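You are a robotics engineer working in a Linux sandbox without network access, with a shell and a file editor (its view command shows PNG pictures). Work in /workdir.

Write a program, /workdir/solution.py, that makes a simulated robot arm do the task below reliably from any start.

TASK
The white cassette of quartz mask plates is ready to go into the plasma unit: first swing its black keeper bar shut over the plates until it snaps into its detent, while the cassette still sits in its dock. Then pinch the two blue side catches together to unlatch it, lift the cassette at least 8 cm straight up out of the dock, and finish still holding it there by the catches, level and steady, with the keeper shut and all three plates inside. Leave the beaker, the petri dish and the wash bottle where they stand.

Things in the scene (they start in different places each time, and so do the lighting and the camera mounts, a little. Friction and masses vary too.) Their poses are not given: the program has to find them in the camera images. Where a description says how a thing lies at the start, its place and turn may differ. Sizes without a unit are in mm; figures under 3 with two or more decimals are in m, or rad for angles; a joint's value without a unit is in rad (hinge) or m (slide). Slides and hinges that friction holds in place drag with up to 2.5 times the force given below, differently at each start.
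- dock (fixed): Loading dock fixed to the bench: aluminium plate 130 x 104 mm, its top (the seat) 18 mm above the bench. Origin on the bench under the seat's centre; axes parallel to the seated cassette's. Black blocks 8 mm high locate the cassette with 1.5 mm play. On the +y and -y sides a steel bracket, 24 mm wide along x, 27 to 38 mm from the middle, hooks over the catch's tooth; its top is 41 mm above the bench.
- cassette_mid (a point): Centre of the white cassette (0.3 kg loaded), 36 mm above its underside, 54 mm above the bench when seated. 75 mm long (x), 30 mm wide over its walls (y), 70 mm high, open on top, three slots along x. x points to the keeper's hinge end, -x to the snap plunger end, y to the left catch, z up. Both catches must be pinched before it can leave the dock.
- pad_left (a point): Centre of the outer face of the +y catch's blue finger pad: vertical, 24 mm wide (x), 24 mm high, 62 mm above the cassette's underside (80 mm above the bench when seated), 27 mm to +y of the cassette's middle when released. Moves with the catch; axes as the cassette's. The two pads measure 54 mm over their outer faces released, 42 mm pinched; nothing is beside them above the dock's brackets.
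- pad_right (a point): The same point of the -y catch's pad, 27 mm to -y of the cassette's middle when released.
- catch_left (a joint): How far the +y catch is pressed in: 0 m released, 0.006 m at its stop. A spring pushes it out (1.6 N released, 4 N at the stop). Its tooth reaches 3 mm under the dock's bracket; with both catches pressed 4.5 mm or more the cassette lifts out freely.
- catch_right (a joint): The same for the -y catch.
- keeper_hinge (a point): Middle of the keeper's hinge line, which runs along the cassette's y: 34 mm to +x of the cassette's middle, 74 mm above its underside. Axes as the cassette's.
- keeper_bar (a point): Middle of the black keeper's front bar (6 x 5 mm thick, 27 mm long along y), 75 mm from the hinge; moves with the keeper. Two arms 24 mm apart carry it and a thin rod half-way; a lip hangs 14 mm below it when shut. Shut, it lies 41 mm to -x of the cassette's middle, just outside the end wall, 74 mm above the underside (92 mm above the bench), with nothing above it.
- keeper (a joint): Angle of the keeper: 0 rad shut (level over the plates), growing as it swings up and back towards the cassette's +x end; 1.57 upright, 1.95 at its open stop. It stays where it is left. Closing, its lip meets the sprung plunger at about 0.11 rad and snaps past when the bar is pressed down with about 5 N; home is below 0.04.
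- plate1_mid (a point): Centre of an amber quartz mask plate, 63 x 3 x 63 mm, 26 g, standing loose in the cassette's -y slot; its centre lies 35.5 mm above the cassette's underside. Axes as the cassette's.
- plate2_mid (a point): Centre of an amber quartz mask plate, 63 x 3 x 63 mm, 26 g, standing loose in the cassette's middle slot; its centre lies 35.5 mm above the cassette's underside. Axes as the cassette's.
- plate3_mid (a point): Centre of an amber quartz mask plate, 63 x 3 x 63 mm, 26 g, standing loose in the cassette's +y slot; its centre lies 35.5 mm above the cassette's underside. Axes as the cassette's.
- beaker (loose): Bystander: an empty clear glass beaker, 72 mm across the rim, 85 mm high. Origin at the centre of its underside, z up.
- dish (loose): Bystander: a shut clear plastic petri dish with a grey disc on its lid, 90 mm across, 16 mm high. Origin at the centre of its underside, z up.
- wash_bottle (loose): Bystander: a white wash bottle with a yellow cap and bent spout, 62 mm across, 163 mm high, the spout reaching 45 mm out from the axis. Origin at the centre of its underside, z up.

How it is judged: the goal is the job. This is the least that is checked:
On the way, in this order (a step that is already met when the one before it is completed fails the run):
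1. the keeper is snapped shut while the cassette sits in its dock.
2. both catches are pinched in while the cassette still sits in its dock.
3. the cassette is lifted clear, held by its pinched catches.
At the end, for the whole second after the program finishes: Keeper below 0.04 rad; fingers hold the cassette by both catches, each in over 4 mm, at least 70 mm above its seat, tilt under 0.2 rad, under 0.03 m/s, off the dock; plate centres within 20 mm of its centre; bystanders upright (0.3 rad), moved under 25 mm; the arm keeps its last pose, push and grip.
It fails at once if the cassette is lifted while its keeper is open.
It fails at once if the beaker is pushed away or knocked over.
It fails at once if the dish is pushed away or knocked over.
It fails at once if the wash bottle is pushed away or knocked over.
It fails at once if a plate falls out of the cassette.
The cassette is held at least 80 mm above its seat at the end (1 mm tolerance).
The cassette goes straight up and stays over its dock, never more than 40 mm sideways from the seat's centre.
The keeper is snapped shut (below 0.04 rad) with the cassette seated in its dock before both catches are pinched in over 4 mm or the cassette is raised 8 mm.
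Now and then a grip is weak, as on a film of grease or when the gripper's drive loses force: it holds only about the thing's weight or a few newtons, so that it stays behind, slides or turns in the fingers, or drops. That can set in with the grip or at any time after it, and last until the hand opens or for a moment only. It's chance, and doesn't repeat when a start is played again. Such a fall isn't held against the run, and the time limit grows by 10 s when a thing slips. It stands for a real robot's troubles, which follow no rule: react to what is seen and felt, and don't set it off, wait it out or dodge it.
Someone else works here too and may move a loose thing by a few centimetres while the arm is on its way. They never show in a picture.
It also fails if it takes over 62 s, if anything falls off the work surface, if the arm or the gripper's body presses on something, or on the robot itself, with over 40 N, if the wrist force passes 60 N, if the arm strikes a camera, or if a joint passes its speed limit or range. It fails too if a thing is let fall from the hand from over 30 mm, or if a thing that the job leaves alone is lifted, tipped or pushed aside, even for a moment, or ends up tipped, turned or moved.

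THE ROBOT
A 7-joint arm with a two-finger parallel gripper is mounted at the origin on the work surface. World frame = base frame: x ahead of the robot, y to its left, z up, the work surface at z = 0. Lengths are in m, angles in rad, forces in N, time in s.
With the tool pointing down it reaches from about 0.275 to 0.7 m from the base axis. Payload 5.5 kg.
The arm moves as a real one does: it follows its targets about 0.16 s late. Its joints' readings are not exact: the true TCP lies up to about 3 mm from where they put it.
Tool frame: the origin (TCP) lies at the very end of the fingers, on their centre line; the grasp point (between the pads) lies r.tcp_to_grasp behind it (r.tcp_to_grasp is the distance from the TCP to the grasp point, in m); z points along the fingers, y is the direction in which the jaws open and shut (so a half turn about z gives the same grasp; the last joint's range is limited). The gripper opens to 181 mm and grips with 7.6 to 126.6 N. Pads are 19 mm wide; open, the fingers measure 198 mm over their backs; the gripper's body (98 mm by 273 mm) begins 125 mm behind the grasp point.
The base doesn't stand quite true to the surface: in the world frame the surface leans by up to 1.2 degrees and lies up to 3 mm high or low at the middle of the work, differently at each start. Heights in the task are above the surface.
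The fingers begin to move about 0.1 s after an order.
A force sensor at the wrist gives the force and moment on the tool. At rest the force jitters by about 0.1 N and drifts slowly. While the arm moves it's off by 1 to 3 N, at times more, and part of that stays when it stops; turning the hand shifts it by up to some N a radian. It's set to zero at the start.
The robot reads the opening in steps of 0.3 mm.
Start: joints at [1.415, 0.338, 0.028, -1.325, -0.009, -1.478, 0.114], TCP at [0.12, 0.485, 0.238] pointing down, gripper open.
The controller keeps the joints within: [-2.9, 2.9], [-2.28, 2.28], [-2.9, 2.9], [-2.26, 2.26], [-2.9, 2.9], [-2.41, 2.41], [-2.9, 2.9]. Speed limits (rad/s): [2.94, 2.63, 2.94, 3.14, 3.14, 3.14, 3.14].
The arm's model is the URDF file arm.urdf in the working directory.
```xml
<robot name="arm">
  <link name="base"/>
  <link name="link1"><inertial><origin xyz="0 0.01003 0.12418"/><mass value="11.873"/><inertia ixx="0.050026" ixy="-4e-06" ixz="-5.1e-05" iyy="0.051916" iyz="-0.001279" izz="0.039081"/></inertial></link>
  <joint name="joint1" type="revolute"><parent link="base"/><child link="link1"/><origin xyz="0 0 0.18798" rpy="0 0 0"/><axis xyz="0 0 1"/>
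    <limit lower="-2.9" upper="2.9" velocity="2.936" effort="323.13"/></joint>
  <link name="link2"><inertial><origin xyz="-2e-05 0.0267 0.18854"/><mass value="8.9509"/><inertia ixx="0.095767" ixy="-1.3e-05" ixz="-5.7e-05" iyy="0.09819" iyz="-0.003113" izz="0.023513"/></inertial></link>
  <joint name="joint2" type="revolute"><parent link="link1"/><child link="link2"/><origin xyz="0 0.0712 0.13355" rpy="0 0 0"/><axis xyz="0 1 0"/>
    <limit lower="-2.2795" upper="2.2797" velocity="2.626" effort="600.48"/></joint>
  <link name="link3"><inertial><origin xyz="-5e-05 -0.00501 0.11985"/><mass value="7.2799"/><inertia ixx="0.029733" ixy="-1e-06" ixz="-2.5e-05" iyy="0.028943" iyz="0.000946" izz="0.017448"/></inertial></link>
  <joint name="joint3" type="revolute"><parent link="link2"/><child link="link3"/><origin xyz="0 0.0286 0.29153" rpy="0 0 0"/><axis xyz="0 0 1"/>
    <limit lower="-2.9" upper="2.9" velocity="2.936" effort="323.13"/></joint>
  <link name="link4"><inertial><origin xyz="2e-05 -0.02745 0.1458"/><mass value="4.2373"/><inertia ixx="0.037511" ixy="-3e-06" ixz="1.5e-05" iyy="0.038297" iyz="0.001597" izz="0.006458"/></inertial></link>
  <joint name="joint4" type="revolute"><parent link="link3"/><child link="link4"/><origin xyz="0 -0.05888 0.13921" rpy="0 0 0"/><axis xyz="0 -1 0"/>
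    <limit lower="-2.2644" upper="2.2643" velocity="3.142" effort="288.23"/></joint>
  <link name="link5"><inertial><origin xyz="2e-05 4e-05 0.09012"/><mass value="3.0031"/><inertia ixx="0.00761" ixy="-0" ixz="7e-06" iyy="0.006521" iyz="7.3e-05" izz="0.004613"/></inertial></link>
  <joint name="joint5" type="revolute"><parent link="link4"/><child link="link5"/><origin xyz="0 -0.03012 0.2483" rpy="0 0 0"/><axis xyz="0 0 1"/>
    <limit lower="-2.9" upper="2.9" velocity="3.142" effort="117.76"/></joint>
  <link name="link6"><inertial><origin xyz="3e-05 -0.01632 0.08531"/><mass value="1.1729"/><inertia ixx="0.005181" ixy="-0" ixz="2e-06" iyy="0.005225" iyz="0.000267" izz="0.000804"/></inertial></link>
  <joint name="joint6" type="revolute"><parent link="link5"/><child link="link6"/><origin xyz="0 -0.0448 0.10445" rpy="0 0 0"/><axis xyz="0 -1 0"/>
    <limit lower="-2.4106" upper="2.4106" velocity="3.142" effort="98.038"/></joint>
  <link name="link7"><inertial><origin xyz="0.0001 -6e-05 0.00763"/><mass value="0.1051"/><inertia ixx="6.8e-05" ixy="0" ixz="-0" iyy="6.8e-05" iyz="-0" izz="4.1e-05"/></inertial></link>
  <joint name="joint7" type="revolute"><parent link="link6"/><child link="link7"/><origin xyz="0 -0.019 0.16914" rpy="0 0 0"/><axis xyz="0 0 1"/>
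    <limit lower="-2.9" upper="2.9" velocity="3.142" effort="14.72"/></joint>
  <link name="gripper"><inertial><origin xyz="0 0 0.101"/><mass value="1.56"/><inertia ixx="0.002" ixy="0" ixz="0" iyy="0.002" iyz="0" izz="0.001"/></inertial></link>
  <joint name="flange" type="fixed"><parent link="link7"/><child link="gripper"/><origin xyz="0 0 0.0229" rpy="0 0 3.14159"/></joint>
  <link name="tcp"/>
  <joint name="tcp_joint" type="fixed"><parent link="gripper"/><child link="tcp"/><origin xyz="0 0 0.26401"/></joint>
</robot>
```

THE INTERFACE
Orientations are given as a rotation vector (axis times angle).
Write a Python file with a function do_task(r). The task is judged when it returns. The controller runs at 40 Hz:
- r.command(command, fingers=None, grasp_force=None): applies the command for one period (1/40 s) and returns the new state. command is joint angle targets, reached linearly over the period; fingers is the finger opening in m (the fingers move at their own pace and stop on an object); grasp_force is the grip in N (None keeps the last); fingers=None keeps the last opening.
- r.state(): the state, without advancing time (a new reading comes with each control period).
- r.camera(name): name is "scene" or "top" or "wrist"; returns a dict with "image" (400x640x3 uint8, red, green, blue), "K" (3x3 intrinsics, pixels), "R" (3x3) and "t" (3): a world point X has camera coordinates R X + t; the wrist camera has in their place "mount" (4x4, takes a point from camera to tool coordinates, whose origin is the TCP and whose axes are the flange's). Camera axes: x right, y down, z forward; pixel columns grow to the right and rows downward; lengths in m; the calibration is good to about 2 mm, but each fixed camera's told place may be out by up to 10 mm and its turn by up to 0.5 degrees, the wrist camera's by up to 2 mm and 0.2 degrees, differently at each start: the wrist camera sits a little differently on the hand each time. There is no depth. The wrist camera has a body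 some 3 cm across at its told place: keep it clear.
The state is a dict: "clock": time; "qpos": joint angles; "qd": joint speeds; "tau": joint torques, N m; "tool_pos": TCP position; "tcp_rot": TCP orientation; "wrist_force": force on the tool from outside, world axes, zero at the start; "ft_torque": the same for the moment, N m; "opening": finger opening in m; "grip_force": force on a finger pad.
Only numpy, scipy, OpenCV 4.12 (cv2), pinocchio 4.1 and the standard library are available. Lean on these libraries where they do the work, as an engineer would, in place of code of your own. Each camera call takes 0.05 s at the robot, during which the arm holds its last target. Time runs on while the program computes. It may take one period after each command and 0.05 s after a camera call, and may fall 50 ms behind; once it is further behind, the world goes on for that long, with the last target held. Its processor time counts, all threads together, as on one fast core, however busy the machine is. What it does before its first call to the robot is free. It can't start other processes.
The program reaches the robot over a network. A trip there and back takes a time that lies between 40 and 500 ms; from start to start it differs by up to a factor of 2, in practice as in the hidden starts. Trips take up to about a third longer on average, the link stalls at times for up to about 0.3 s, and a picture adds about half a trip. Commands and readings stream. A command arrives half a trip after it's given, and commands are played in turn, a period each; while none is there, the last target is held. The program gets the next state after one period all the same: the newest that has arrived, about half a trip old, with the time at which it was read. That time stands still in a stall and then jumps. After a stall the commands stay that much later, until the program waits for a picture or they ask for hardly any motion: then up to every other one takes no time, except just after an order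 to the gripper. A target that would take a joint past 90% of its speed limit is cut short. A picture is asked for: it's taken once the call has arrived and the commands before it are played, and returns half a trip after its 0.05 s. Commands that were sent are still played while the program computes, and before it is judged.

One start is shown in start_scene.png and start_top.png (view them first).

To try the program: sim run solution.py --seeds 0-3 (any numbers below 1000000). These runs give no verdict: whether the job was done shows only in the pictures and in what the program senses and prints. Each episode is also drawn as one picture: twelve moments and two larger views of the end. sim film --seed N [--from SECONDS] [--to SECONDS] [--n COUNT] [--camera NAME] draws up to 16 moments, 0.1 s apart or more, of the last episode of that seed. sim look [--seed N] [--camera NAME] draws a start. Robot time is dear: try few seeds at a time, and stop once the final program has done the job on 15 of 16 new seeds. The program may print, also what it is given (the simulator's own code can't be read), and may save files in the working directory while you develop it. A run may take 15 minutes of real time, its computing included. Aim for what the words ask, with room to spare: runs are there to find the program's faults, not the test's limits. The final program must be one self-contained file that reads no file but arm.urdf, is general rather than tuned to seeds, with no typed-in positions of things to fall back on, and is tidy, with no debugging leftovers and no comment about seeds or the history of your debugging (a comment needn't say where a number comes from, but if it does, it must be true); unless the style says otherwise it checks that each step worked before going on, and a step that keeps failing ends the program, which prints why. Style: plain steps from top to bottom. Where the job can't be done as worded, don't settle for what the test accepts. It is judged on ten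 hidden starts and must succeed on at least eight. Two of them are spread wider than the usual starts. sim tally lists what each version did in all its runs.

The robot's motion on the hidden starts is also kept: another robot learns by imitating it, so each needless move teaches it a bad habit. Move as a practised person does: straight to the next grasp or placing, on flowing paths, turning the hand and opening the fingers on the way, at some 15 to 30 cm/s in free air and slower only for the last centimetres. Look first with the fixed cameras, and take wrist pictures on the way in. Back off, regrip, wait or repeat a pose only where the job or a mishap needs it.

View /workdir/start_scene.png

View /workdir/start_top.png

```bash
cd /workdir; ls -la; sim --help; sim run --help; sim look --help; sim film --help; nproc; python -V
```

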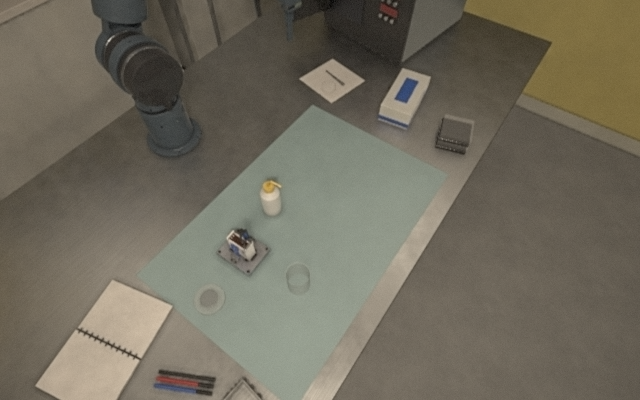

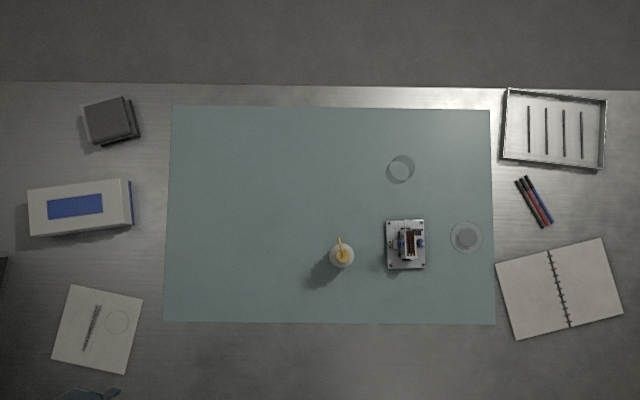

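```text
total 624
drwxr-xr-x  3 agent agent   4096 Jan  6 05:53 .
drwxr-xr-x 23 root  root    4096 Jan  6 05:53 ..
-rw-r--r--  1 agent agent   3493 Jan  1  1970 arm.urdf
drwxr-xr-x  2 agent agent   4096 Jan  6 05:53 pics
-rw-r--r--  1 agent agent 323584 Jan  1  1970 start_scene.png
-rw-r--r--  1 agent agent 296923 Jan  1  1970 start_top.png
usage: sim [-h] {run,look,film,tally} ...

positional arguments:
  {run,look,film,tally}

options:
  -h, --help            show this help message and exit
usage: sim run [-h] [--seeds SEEDS] [--film] program

positional arguments:
  program

options:
  -h, --help     show this help message and exit
  --seeds SEEDS
  --film
usage: sim look [-h] [--seed SEED] [--camera CAMERA]

options:
  -h, --help       show this help message and exit
  --seed SEED
  --camera CAMERA
usage: sim film [-h] [--seed SEED] [--from START] [--to STOP] [--n N]
                [--camera CAMERA]

options:
  -h, --help       show this help message and exit
  --seed SEED
  --from START
  --to STOP
  --n N
  --camera CAMERA
4
Python 3.13.15
```

```bash
cd /workdir; cat arm.urdf | head -5; ls pics; for s in 0 1 2; do sim look --seed $s; done; sim look --seed 0 --camera wrist; ls pics; sim tally; python -c "import cv2,scipy,pinocchio,numpy;print(cv2.__version__,scipy.__version__,numpy.__version__)"; pip list 2>/dev/null
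```

```text
<robot name="arm">
  <link name="base"/>
  <link name="link1"><inertial><origin xyz="0 0.01003 0.12418"/><mass value="11.873"/><inertia ixx="0.050026" ixy="-4e-06" ixz="-5.1e-05" iyy="0.051916" iyz="-0.001279" izz="0.039081"/></inertial></link>
  <joint name="joint1" type="revolute"><parent link="base"/><child link="link1"/><origin xyz="0 0 0.18798" rpy="0 0 0"/><axis xyz="0 0 1"/>
    <limit lower="-2.9" upper="2.9" velocity="2.936" effort="323.13"/></joint>
picture: /workdir/pics/look_1.png
picture: /workdir/pics/look_2.png
picture: /workdir/pics/look_3.png
picture: /workdir/pics/look_4.png
look_1.png
look_2.png
look_3.png
look_4.png
no runs yet
4.12.0 1.16.1 2.3.5
```

View /workdir/pics/look_1.png

View /workdir/pics/look_2.png

View /workdir/pics/look_4.png

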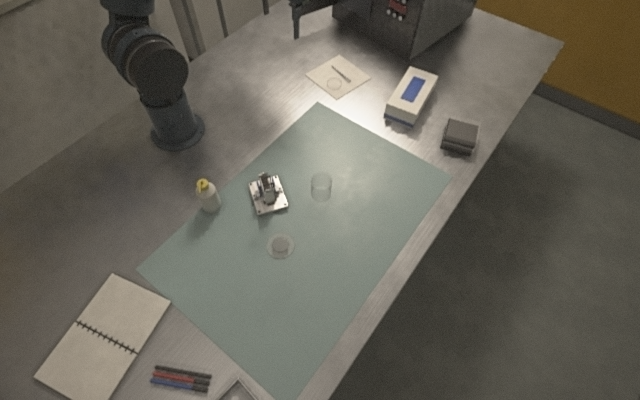

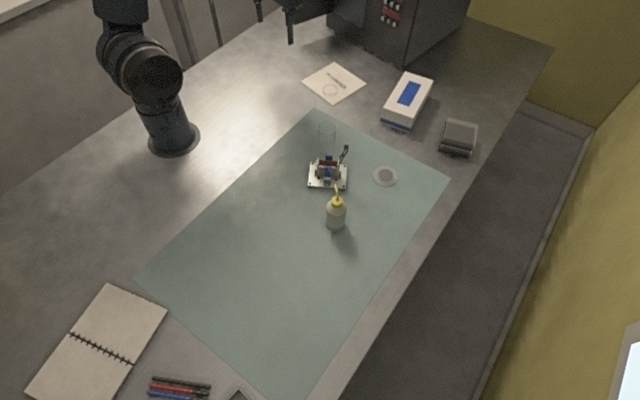

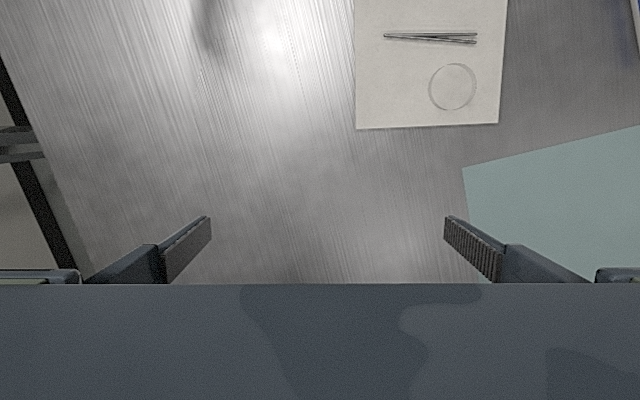

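```bash
cd /workdir; mkdir -p dev data; cat > dev/probe0.py <<'E'
import numpy as np, pickle, time, os
def do_task(r):
    s=r.state(); d={'s':s}
    for c in ('top','scene','wrist'):
        d[c]=r.camera(c); print(c, r.state()['clock'])
    n=len([f for f in os.listdir('data') if f.startswith('p0_')])
    pickle.dump(d,open('data/p0_%d.pkl'%time.time_ns(),'wb'))
    if n==0:
        print(s, r.tcp_to_grasp, dir(r))
        for c in ('top','scene','wrist'): print(c,{k:v for k,v in d[c].items() if k!='image'})
E
time sim run dev/probe0.py --seeds 0-11; ls data
```

```text
seed 0: ran (1.77 s)
  peaks (forces smoothed over 0.04 s; joint_speed as a share of its limit): {'wrist_N': 0.04, 'joint_speed': 0.0}
  printed:
    top 0.1083
    scene 0.25
    wrist 0.4333
seed 1: ran (1.68 s)
  peaks (forces smoothed over 0.04 s; joint_speed as a share of its limit): {'wrist_N': 0.05, 'joint_speed': 0.0}
  printed:
    top 0.1
    scene 0.2333
    wrist 0.3583
    {'clock': 0.0, 'qpos': array([ 1.41481105,  0.33867537,  0.0280933 , -1.32554146, -0.00919943,
           -1.4784985 ,  0.11409892]), 'qd': array([-7.30817192e-04, -5.40666084e-05,  8.38871691e-04,  8.67236362e-04,
            6.40633109e-04,  7.52542235e-06,  3.36199204e-04]), 'tau': array([-9.88616451e-01, -5.48182039e+01, -3.76055905e+00,  2.57510085e+01,
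           -2.46690406e+00,  4.14427839e-03,  9.05460323e-03]), 'tool_pos': array([0.12007831, 0.48507468, 0.23804935]), 'tcp_rot': array([ 2.47359087e+00,  1.93580419e+00, -1.30379009e-03]), 'wrist_force': array([0., 0., 0.]), 'ft_torque': array([ 0.00440888, -0.0100873 ,  0.00298443]), 'grip_force': 0.0, 'opening': 0.18088} 0.0115 ['PlanningError', '__class__', '__delattr__', '__dict__', '__dir__', '__doc__', '__eq__', '__format__', '__ge__', '__getattribute__', '__getstate__', '__gt__', '__hash__', '__init__', '__init_subclass__', '__le__', '__lt__', '__module__', '__ne__', '__new__', '__reduce__', '__reduce_ex__', '__repr__', '__setattr__', '__sizeof__', '__str__', '__subclasshook__', '__weakref__', 'camera', 'command', 'state', 'tcp_to_grasp']
    top {'K': array([[453.57565229,   0.        , 322.72798462],
           [  0.        , 453.57565229, 203.15557501],
           [  0.        ,   0.        ,   1.        ]]), 'R': array([[-0.02030362, -0.99978847, -0.00328419],
           [-0.99379429,  0.020541  , -0.10932048],
           [ 0.10936482,  0.00104421, -0.99400113]]), 't': array([0.05411689, 0.63324339, 1.21239902])}
    scene {'K': array([[372.74326312,   0.        , 313.29064376],
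           [  0.        , 372.74326312, 193.971257  ],
           [  0.        ,   0.        ,   1.        ]]), 'R': array([[ 0.80306067,  0.59584128, -0.00816879],
           [ 0.48379949, -0.6599341 , -0.57482609],
           [-0.34789598,  0.45766817, -0.81823483]]), 't': array([-0.52548269, -0.20948156,  1.40984234])}
    wrist {'K': array([[326.24224693,   0.        , 318.05923659],
           [  0.        , 326.24224693, 195.76081648],
           [  0.        ,   0.        ,   1.        ]]), 'mount': array([[ 4.00133189e-05, -9.77121039e-01, -2.12683975e-01,
             7.72242769e-02],
           [ 9.99999777e-01,  1.80997010e-04, -6.43408497e-04,
            -6.71812411e-03],
           [ 6.67183142e-04, -2.12683902e-01,  9.77120828e-01,
            -2.44504170e-01],
           [ 0.00000000e+00,  0.00000000e+00,  0.00000000e+00,
             1.00000000e+00]])}
seed 2: ran (1.91 s)
  peaks (forces smoothed over 0.04 s; joint_speed as a share of its limit): {'wrist_N': 0.05, 'joint_speed': 0.0}
  printed:
    top 0.225
    scene 0.4083
    wrist 0.5667
seed 3: ran (1.75 s)
  peaks (forces smoothed over 0.04 s; joint_speed as a share of its limit): {'wrist_N': 0.11, 'joint_speed': 0.0}
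  printed:
    top 0.1167
    scene 0.275
    wrist 0.425
seed 4: ran (1.83 s)
  peaks (forces smoothed over 0.04 s; joint_speed as a share of its limit): {'wrist_N': 0.05, 'joint_speed': 0.0}
  printed:
    top 0.1417
    scene 0.3
    wrist 0.4917
seed 5: ran (1.92 s)
  peaks (forces smoothed over 0.04 s; joint_speed as a share of its limit): {'wrist_N': 0.03, 'joint_speed': 0.0}
  printed:
    top 0.1
    scene 0.4583
    wrist 0.5833
seed 6: ran (1.81 s)
  peaks (forces smoothed over 0.04 s; joint_speed as a share of its limit): {'wrist_N': 0.05, 'joint_speed': 0.0}
  printed:
    top 0.125
    scene 0.3
    wrist 0.4667
seed 7: ran (1.7 s)
  peaks (forces smoothed over 0.04 s; joint_speed as a share of its limit): {'wrist_N': 0.04, 'joint_speed': 0.0}
  printed:
    top 0.1
    scene 0.2417
    wrist 0.375
seed 8: ran (1.67 s)
  peaks (forces smoothed over 0.04 s; joint_speed as a share of its limit): {'wrist_N': 0.04, 'joint_speed': 0.0}
  printed:
    top 0.1
    scene 0.2333
    wrist 0.35
seed 9: ran (1.75 s)
  peaks (forces smoothed over 0.04 s; joint_speed as a share of its limit): {'wrist_N': 0.03, 'joint_speed': 0.0}
  printed:
    top 0.1167
    scene 0.275
    wrist 0.4083
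seed 10: ran (1.71 s)
  peaks (forces smoothed over 0.04 s; joint_speed as a share of its limit): {'wrist_N': 0.03, 'joint_speed': 0.0}
  printed:
    top 0.1167
    scene 0.2417
    wrist 0.375
seed 11: ran (1.72 s)
  peaks (forces smoothed over 0.04 s; joint_speed as a share of its limit): {'wrist_N': 0.04, 'joint_speed': 0.0}
  printed:
    top 0.1083
    scene 0.2417
    wrist 0.4
12 run
p0_1799214838292726712.pkl
p0_1799214838408654085.pkl
p0_1799214838455185726.pkl
p0_1799214839136153082.pkl
p0_1799214843030410922.pkl
p0_1799214843468496340.pkl
p0_1799214843592677527.pkl
p0_1799214844062713044.pkl
p0_1799214847151291122.pkl
p0_1799214847747640983.pkl
p0_1799214848057401741.pkl
p0_1799214848361866616.pkl

real	0m15.698s
user	0m0.037s
sys	0m0.000s
```

```bash
cd /workdir; cat > dev/m0.py <<'E'
import pickle,glob,cv2,numpy as np
D=[pickle.load(open(f,'rb')) for f in sorted(glob.glob('data/p0_*'))]
for c in('top','scene'):
    im=[d[c]['image'] for d in D]
    m=np.vstack([np.hstack(im[i:i+3]) for i in range(0,12,3)])
    cv2.imwrite('pics/m_%s.png'%c,m[...,::-1])
for d in D:
    for c in('top','scene'): print(c,(-d[c]['R'].T@d[c]['t']).round(3),d[c]['K'][0].round(),end=' ')
    print(d['wrist']['mount'][:3,3].round(4),d['wrist']['mount'][:3,2].round(3),d['wrist']['K'][0].round())
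E
python dev/m0.py
```

View /workdir/pics/m_top.png

View /workdir/pics/m_scene.png

```text
top [0.498 0.04  1.275] [454.   0. 323.] scene [ 1.014 -0.47   1.029] [373.   0. 313.] [ 0.0772 -0.0067 -0.2445] [-0.213 -0.001  0.977] [326.   0. 318.]
top [0.487 0.035 1.283] [454.   0. 323.] scene [ 1.006 -0.453  1.05 ] [373.   0. 313.] [ 0.0772 -0.0067 -0.2445] [-0.213 -0.001  0.977] [326.   0. 318.]
top [0.5   0.013 1.256] [454.   0. 323.] scene [ 0.992 -0.461  1.073] [373.   0. 313.] [ 0.0772 -0.0067 -0.2445] [-0.213 -0.001  0.977] [326.   0. 318.]
top [0.48  0.03  1.277] [454.   0. 323.] scene [ 0.989 -0.46   1.061] [373.   0. 313.] [ 0.0772 -0.0067 -0.2445] [-0.213 -0.001  0.977] [326.   0. 318.]
top [0.495 0.03  1.276] [454.   0. 323.] scene [ 1.019 -0.427  1.062] [373.   0. 313.] [ 0.0772 -0.0067 -0.2445] [-0.213 -0.001  0.977] [326.   0. 318.]
top [0.534 0.019 1.271] [454.   0. 323.] scene [ 1.01  -0.457  1.063] [373.   0. 313.] [ 0.0772 -0.0067 -0.2445] [-0.213 -0.001  0.977] [326.   0. 318.]
top [0.491 0.027 1.261] [454.   0. 323.] scene [ 1.001 -0.478  1.051] [373.   0. 313.] [ 0.0772 -0.0067 -0.2445] [-0.213 -0.001  0.977] [326.   0. 318.]
top [0.463 0.007 1.256] [454.   0. 323.] scene [ 0.973 -0.478  1.032] [373.   0. 313.] [ 0.0772 -0.0067 -0.2445] [-0.213 -0.001  0.977] [326.   0. 318.]
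top [0.519 0.046 1.273] [454.   0. 323.] scene [ 1.033 -0.446  1.032] [373.   0. 313.] [ 0.0772 -0.0067 -0.2445] [-0.213 -0.001  0.977] [326.   0. 318.]
top [0.534 0.017 1.284] [454.   0. 323.] scene [ 1.01  -0.448  1.051] [373.   0. 313.] [ 0.0772 -0.0067 -0.2445] [-0.213 -0.001  0.977] [326.   0. 318.]
top [0.51  0.048 1.279] [454.   0. 323.] scene [ 1.011 -0.432  1.044] [373.   0. 313.] [ 0.0772 -0.0067 -0.2445] [-0.213 -0.001  0.977] [326.   0. 318.]
top [0.475 0.038 1.28 ] [454.   0. 323.] scene [ 0.978 -0.425  1.061] [373.   0. 313.] [ 0.0772 -0.0067 -0.2445] [-0.213 -0.001  0.977] [326.   0. 318.]
```

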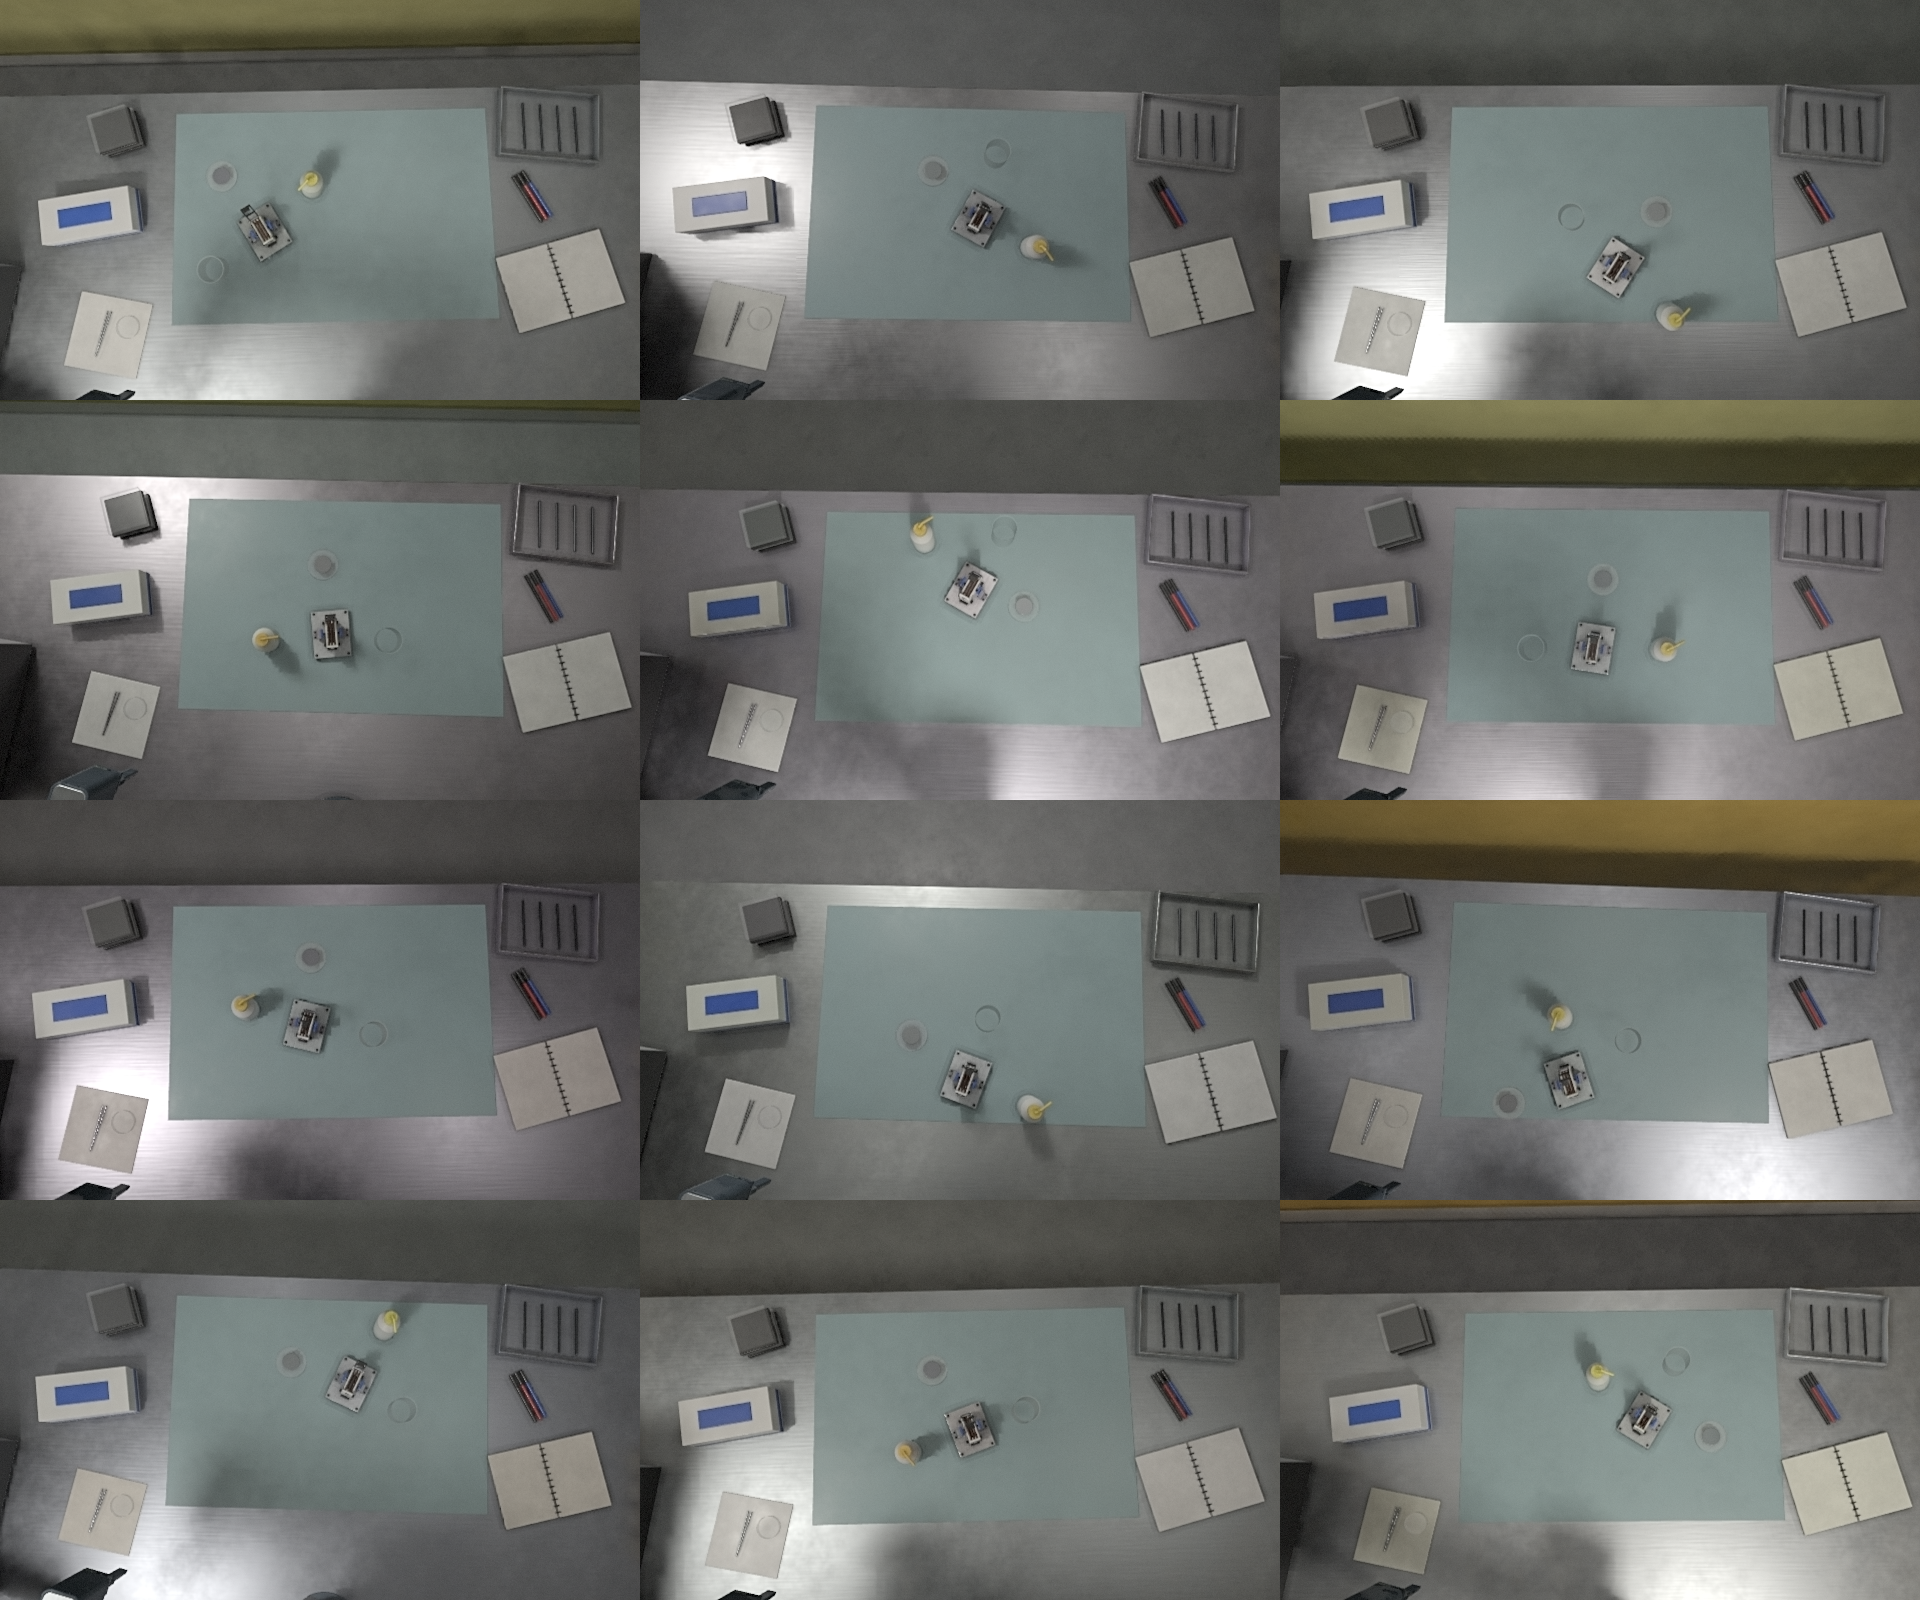

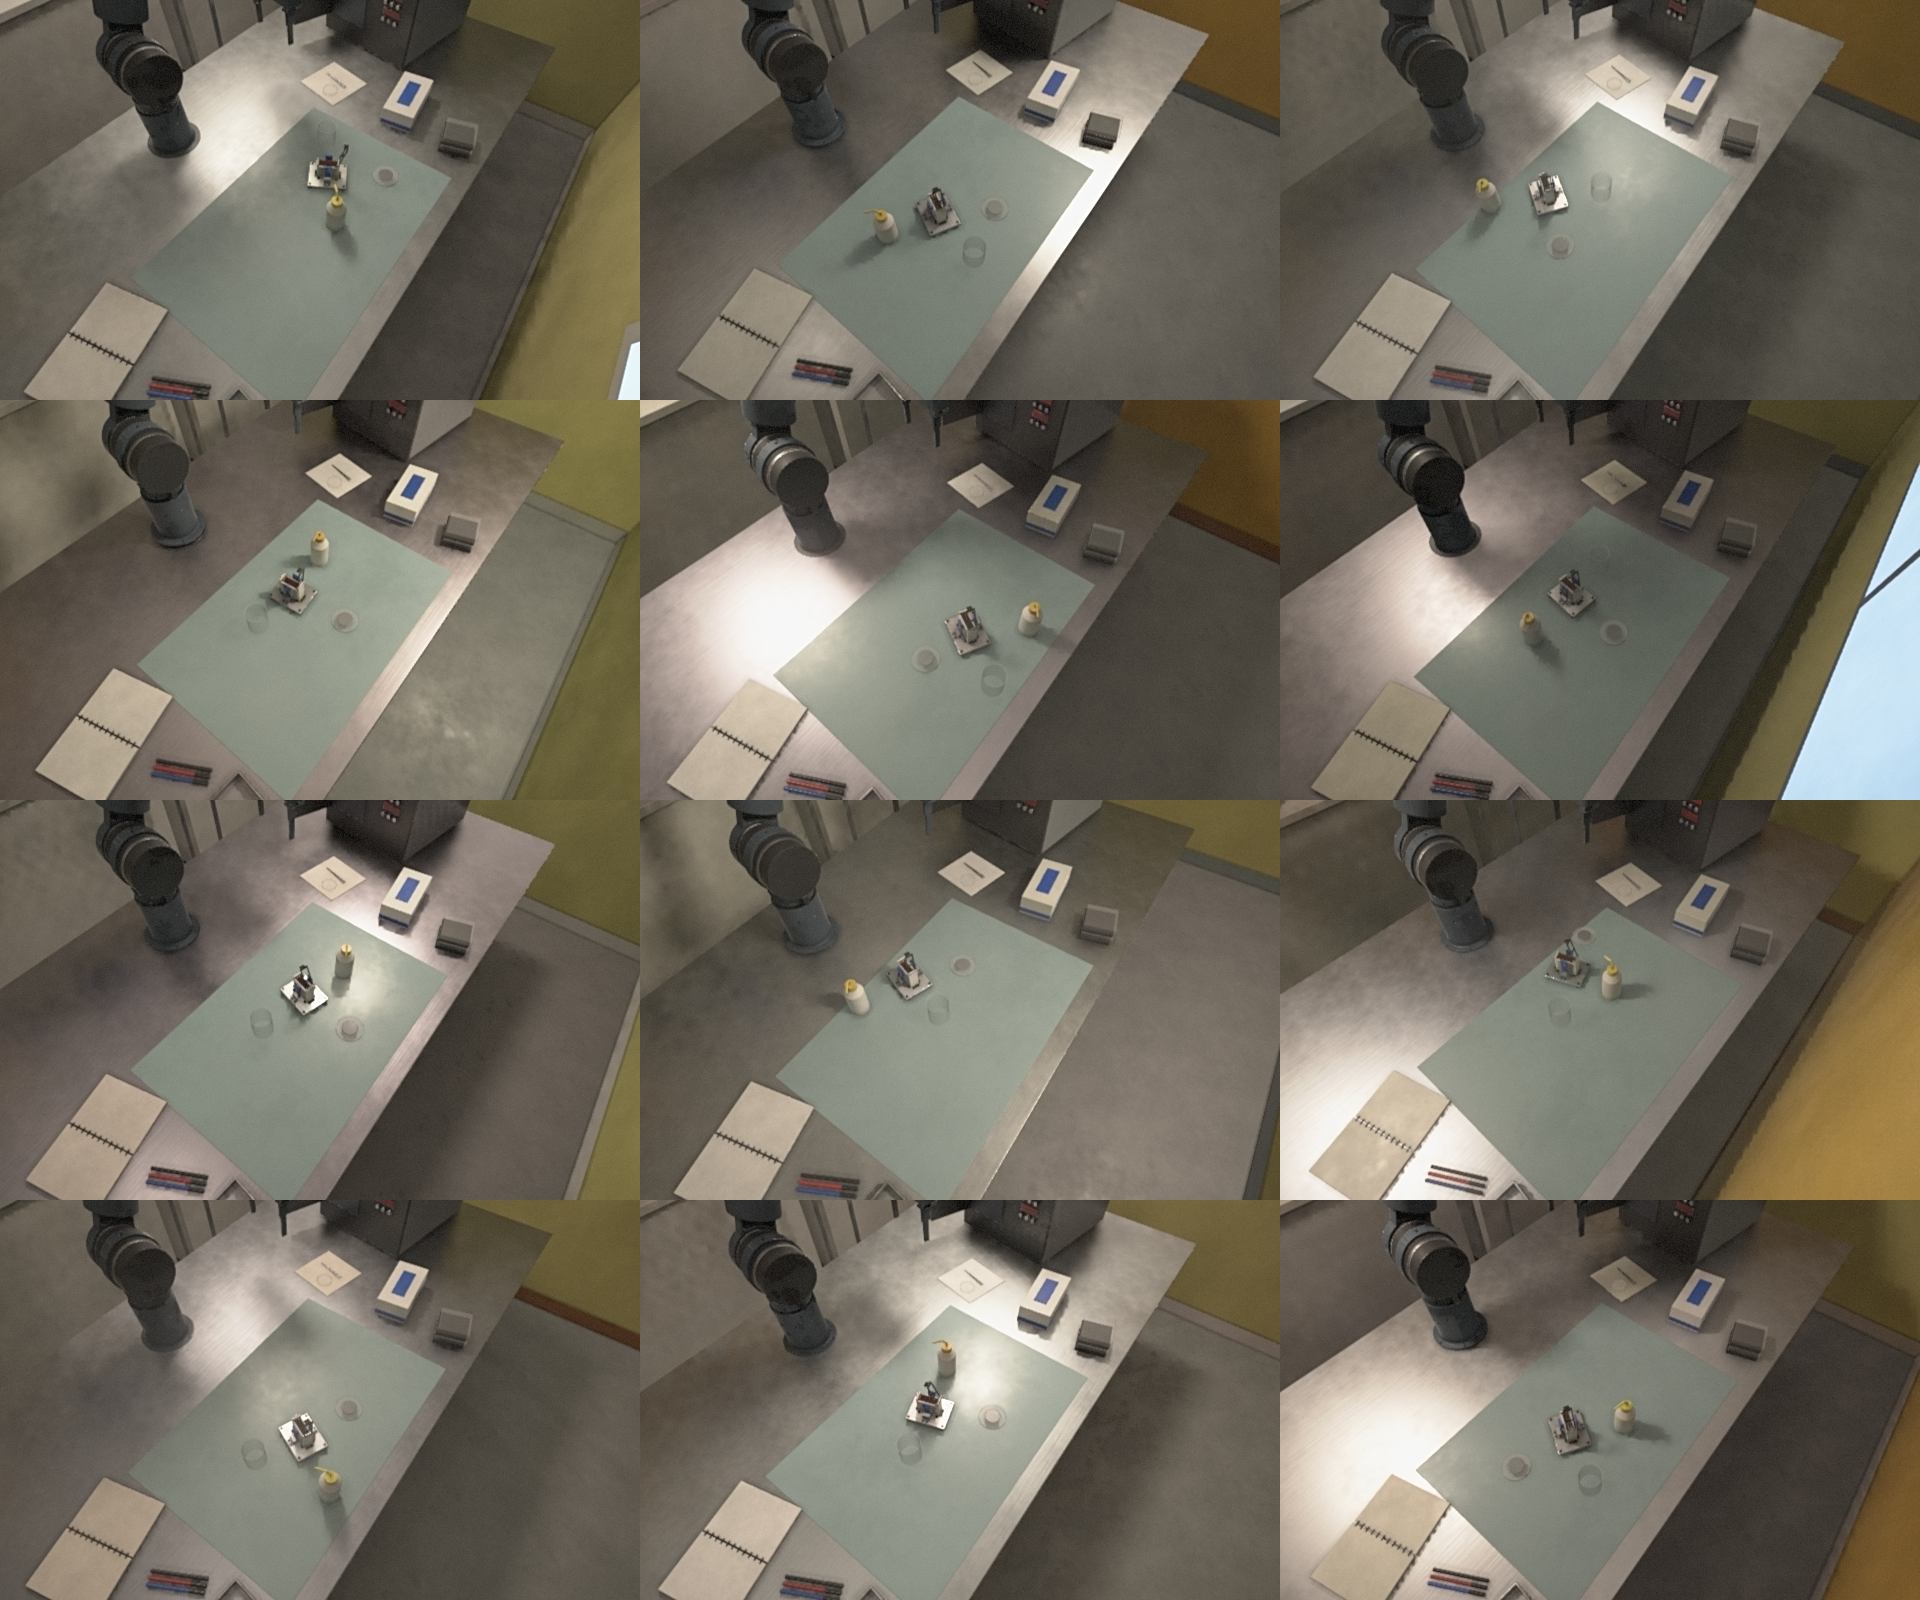

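```bash
cd /workdir; cat > dev/m1.py <<'E'
import pickle,glob,cv2,numpy as np
D=[pickle.load(open(f,'rb')) for f in sorted(glob.glob('data/p0_*'))]
T=[(265,231),(340,218),(335,266),(332,234),(331,189),(313,247),(307,225),(327,279),(288,279),(352,183),(332,228),(363,219)]
S=[(328,172),(297,210),(268,192),(294,192),(327,230),(291,192),(304,192),(269,176),(288,166),(302,236),(290,208),(289,229)]
rows=[]
for c,P in(('top',T),('scene',S)):
    im=[cv2.resize(d[c]['image'][y-40:y+40,x-40:x+40],None,fx=4,fy=4,interpolation=cv2.INTER_CUBIC) for d,(x,y) in zip(D,P)]
    rows+=[np.hstack(im[:6]),np.hstack(im[6:])]
cv2.imwrite('pics/z.png',np.vstack(rows)[...,::-1])
E
python dev/m1.py
```

View /workdir/pics/z.png

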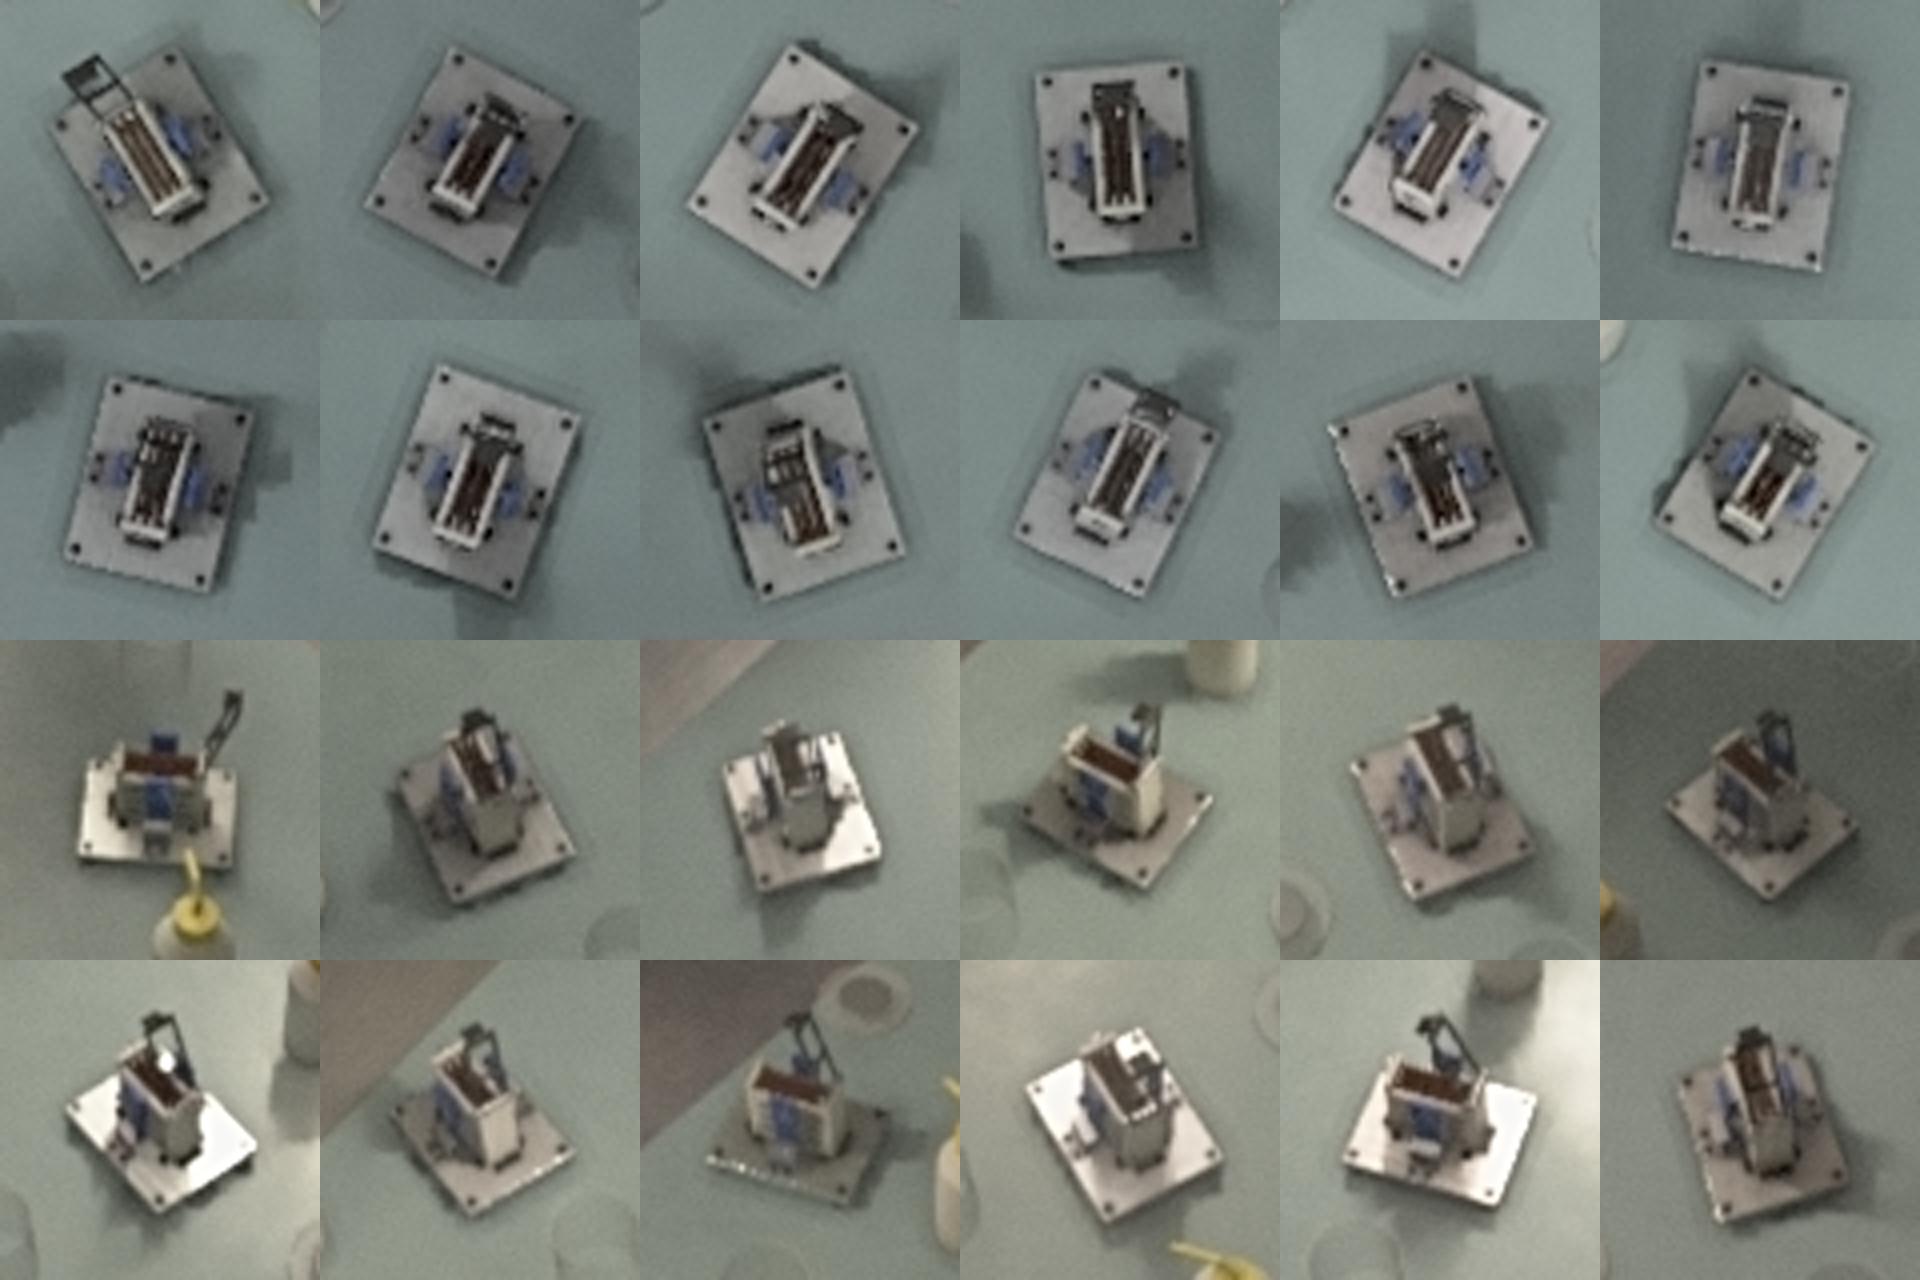

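```bash
cd /workdir; cat > dev/coarse.py <<'E'
import numpy as np, cv2
from scipy import ndimage
SEAT=0.018
SCREWS=np.array([[sx*0.056,sy*0.043,SEAT] for sx in(1,-1) for sy in (1,-1)])
def project(v,P):
    c=P@v['R'].T+v['t']; p=c@v['K'].T
    return p[...,:2]/p[...,2:]
def sample(m,uv):
    return ndimage.map_coordinates(m,[uv[...,1],uv[...,0]],order=1)
def unproject(v,uv,z):
    d=np.c_[uv,np.ones(len(uv))]@np.linalg.inv(v['K']).T@v['R']; o=-v['R'].T@v['t']
    return o+d*((z-o[2])/d[:,2:])
def find(v):
    im=v['image'].astype(np.float32)
    g=np.log(im.mean(2)+10)
    dark=cv2.GaussianBlur(g,(0,0),2.5)-cv2.GaussianBlur(g,(0,0),0.8)
    b=cv2.GaussianBlur((im[...,2]-im[...,:2].max(2))/(im[...,2]+20),(0,0),1)
    pk=(dark==cv2.dilate(dark,np.ones((5,5))))&(dark>0.08)
    uv=np.argwhere(pk)[:,::-1].astype(float)
    P=unproject(v,uv,SEAT)[:,:2]
    d=P[:,None]-P[None]; L=np.linalg.norm(d,axis=2)
    i,j=np.nonzero(np.triu(abs(L-0.1412)<0.007))
    c=(P[i]+P[j])/2; yaw=np.arctan2(d[i,j,1],d[i,j,0])-np.arctan2(43,56)
    def place(pts):
        cs,sn=np.cos(yaw)[:,None],np.sin(yaw)[:,None]
        return np.stack([c[:,:1]+cs*pts[:,0]-sn*pts[:,1],c[:,1:]+sn*pts[:,0]+cs*pts[:,1],pts[:,2]+0*cs],-1)
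    s=sample(cv2.dilate(dark,np.ones((3,3))),project(v,place(SCREWS))).min(1)
    bl=sample(cv2.dilate(b,np.ones((3,3))),project(v,place(np.array([[0,.024,.08],[0,-.024,.08]])))).min(1)
    sc=np.clip(s,0,None)*np.clip(bl,0,None)
    k=np.argsort(-sc)
    return c[k[0]],(yaw[k[0]]+np.pi/2)%np.pi-np.pi/2,s[k[0]],bl[k[0]],sc[k[:3]],len(c)
if __name__=='__main__':
    import pickle,glob
    for f in sorted(glob.glob('data/p0_*')):
        d=pickle.load(open(f,'rb')); print(find(d['top']))
E
python dev/coarse.py
```

```text
(array([0.56192716, 0.20549478]), np.float64(0.5388607137632118), np.float32(0.26438046), np.float32(0.14616302), array([0.03864264, 0.03827177, 0.03451722], dtype=float32), 1852)
(array([ 0.60895102, -0.02108779]), np.float64(-0.4925309352251017), np.float32(0.35641956), np.float32(0.18245958), array([0.06503216, 0.01394234, 0.01203702], dtype=float32), 1584)
(array([ 0.47260303, -0.00984034]), np.float64(-0.575083749301039), np.float32(0.37598515), np.float32(0.15642804), array([0.05881462, 0.03665956, 0.03298441], dtype=float32), 1135)
(array([0.53739751, 0.02241278]), np.float64(0.08498237601748526), np.float32(0.3795662), np.float32(0.14322712), array([0.05436417, 0.0099047 , 0.00931379], dtype=float32), 2106)
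(array([0.68618659, 0.0274548 ]), np.float64(-0.5088786175543834), np.float32(0.33605146), np.float32(0.16504084), array([0.05546222, 0.03582621, 0.03297993], dtype=float32), 1117)
(array([0.61818765, 0.69481951]), np.float64(-0.4195250638331003), np.float32(0.109157085), np.float32(0.32444757), array([0.03541575, 0.03468954, 0.0225133 ], dtype=float32), 1199)
(array([0.57115711, 0.07016928]), np.float64(-0.2503542356919015), np.float32(0.32733202), np.float32(0.15842561), array([0.05185778, 0.03279598, 0.02645482], dtype=float32), 1429)
(array([0.43707205, 0.03386711]), np.float64(-0.32249536999805795), np.float32(0.40243292), np.float32(0.16426894), array([0.06610723, 0.04422355, 0.03187585], dtype=float32), 1126)
(array([0.42491784, 0.09712656]), np.float64(0.3451086005140622), np.float32(0.37622452), np.float32(0.14215323), array([0.05348153, 0.03440273, 0.02944125], dtype=float32), 1387)
(array([0.63280815, 0.62918046]), np.float64(0.6086772500273949), np.float32(0.12240553), np.float32(0.31434527), array([0.0384776 , 0.03707248, 0.03648132], dtype=float32), 1059)
(array([0.58261162, 0.01409642]), np.float64(0.32062437681142386), np.float32(0.3644185), np.float32(0.13876447), array([0.05056834, 0.03838972, 0.03574714], dtype=float32), 1107)
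(array([ 0.58808372, -0.06856532]), np.float64(-0.5545424864162831), np.float32(0.316329), np.float32(0.15866564), array([0.05019055, 0.04057438, 0.03792476], dtype=float32), 1564)
```

```bash
cd /workdir; python - <<'E'
s=open('dev/coarse.py').read()
s=s.replace("    sc=np.clip(s,0,None)*np.clip(bl,0,None)","""    a=cv2.GaussianBlur((im[...,0]-im[...,2])/(im[...,0]+20),(0,0),1)
    am=sample(a,project(v,place(np.array([[x,0,.085] for x in (-.02,-.01,0,.01,.02)])))).mean(1)
    sc=np.clip(s/.3,0,1)*np.clip(bl/.12,0,1)*np.clip(am/.1,0,1)""").replace("bl[k[0]],","bl[k[0]],am[k[0]],")
open('dev/coarse.py','w').write(s)
E
python dev/coarse.py | sed 's/np.float..//g'
cat > dev/probe1_body.py <<'E'
import pinocchio as pin, pickle, time
from scipy.spatial.transform import Rotation as Rot
M=pin.buildModelFromUrdf('arm.urdf'); Dt=M.createData(); F=M.getFrameId('tcp')
def ik(q,p,R):
    q=q.copy()
    for _ in range(20):
        J=pin.computeFrameJacobian(M,Dt,q,F,pin.LOCAL_WORLD_ALIGNED); pin.framesForwardKinematics(M,Dt,q); T=Dt.oMf[F]
        e=np.r_[p-T.translation,pin.log3(R@T.rotation.T)]
        if abs(e).max()<1e-6:break
        q+=J.T@np.linalg.solve(J@J.T+1e-5*np.eye(6),e)
    return q
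def down(y): return Rot.from_euler('z',y).as_matrix()@np.diag([1.,-1,-1])
def do_task(r):
    s=r.state(); d={'log':[],'pics':[]}
    d['top']=r.camera('top'); d['scene']=r.camera('scene')
    c,yaw=find(d['top'])[:2]; d['coarse']=(c,yaw); print(c,yaw)
    R0=Rot.from_rotvec(s['tcp_rot']).as_matrix()
    st={'q':s['qpos'].copy(),'x':np.r_[s['tool_pos'],np.arctan2(R0[1,0],R0[0,0])]}
    def go(loc,T,f=None,dy=0):
        x1=np.r_[c+Rot.from_euler('z',yaw).as_matrix()[:2,:2]@loc[:2],loc[2],yaw+dy]; x0=st['x']; n=int(T*40)
        for k in range(1,n+1):
            u=k/n;u=u**3*(10-15*u+6*u*u);x=x0+(x1-x0)*u
            st['q']=ik(st['q'],x[:3],down(x[3])); d['log'].append((x,r.command(st['q'],f)))
        st['x']=x1
    def pic():
        for _ in range(12): d['log'].append((st['x'],r.command(st['q'])))
        w=r.camera('wrist'); w['s']=r.state(); d['pics'].append(w)
    go(np.array([0.06,0,0.22]),2.8,0.016); pic()
    go(np.array([0.09,0,0.15]),1,0.016); pic()
    go(np.array([0.09,0,0.2]),.6)
    go(np.array([0.0,0,0.19]),1,0.07); pic()
    go(np.array([0.0,0.03,0.2]),1.5,0.07,dy=1.3); pic()
    go(np.array([-0.07,0.0,0.2]),1.5,0.07,dy=0); pic()
    print(st['q'])
    pickle.dump(d,open('data/p1_%d.pkl'%time.time_ns(),'wb'))
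E
(sed '/^if __name__/,$d' dev/coarse.py; cat dev/probe1_body.py) > dev/probe1.py; sim run dev/probe1.py --seeds 0-2
```

```text
(array([0.56192716, 0.20549478]), (0.5388607137632118), (0.26438046), (0.14616302), (0.19266033), array([8.8126814e-01, 7.9590417e-02, 6.2251021e-04], dtype=float32), 1852)
(array([ 0.60895102, -0.02108779]), (-0.4925309352251017), (0.35641956), (0.18245958), (0.16337635), array([1.        , 0.28205878, 0.03588517], dtype=float32), 1584)
(array([ 0.47260303, -0.00984034]), (-0.575083749301039), (0.37598515), (0.15642804), (0.21237662), array([1.        , 0.37765408, 0.08344429], dtype=float32), 1135)
(array([0.53739751, 0.02241278]), (0.08498237601748526), (0.3795662), (0.14322712), (0.20338869), array([1.        , 0.27513066, 0.21811907], dtype=float32), 2106)
(array([0.68618659, 0.0274548 ]), (-0.5088786175543834), (0.33605146), (0.16504084), (0.13589838), array([1.       , 0.4432074, 0.3988878], dtype=float32), 1117)
(array([0.52256449, 0.04673912]), (-0.16724683172866261), (0.28901607), (0.12002634), (0.103795566), array([0.96338683, 0.2771611 , 0.10728724], dtype=float32), 1199)
(array([0.57115711, 0.07016928]), (-0.2503542356919015), (0.32733202), (0.15842561), (0.10546316), array([1.        , 0.35423574, 0.33151612], dtype=float32), 1429)
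(array([0.43707205, 0.03386711]), (-0.32249536999805795), (0.40243292), (0.16426894), (0.1759271), array([1.        , 0.08524234, 0.00480874], dtype=float32), 1126)
(array([0.42491784, 0.09712656]), (0.3451086005140622), (0.37622452), (0.14215323), (0.14347474), array([1.        , 0.37701288, 0.34295002], dtype=float32), 1387)
(array([ 0.67392601, -0.05335103]), (-0.41379466539553), (0.27407312), (0.13310799), (0.1268476), array([0.913577  , 0.17953598, 0.11106436], dtype=float32), 1059)
(array([0.58261162, 0.01409642]), (0.32062437681142386), (0.3644185), (0.13876447), (0.168677), array([1.        , 0.22939947, 0.07097257], dtype=float32), 1107)
(array([ 0.58808372, -0.06856532]), (-0.5545424864162831), (0.316329), (0.15866564), (0.18350436), array([1.        , 0.1685795 , 0.08419102], dtype=float32), 1564)
seed 0: ran (12.25 s)
  peaks (forces smoothed over 0.04 s; joint_speed as a share of its limit): {'wrist_N': 1.9, 'joint_speed': 0.48}
  printed:
    [ 0.47260303 -0.00984034] -0.575083749301039
    [ 0.64870567  0.37377391 -0.61572998 -1.51074681  0.2190732  -1.32671126
      0.58761576]
seed 1: ran (12.57 s, 0.41 s of it while the program computed)
  peaks (forces smoothed over 0.04 s; joint_speed as a share of its limit): {'wrist_N': 2.01, 'joint_speed': 0.45}
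  printed:
    [0.56192716 0.20549478] 0.5388607137632118
    [ 0.57176191  0.5037626  -0.24379145 -1.23171532  0.11813839 -1.41974585
     -0.19944238]
seed 2: ran (12.77 s, 0.19 s of it while the program computed)
  peaks (forces smoothed over 0.04 s; joint_speed as a share of its limit): {'wrist_N': 1.82, 'joint_speed': 0.46}
  printed:
    [ 0.60895102 -0.02108779] -0.4925309352251017
    [ 0.35596512  0.63089732 -0.46606308 -1.10129158  0.26979418 -1.46601714
      0.43375303]
seed 0 drawn, picture: /workdir/pics/film_15_0.png
seed 1 drawn, picture: /workdir/pics/film_15_1.png
seed 2 drawn, picture: /workdir/pics/film_15_2.png
3 run
```

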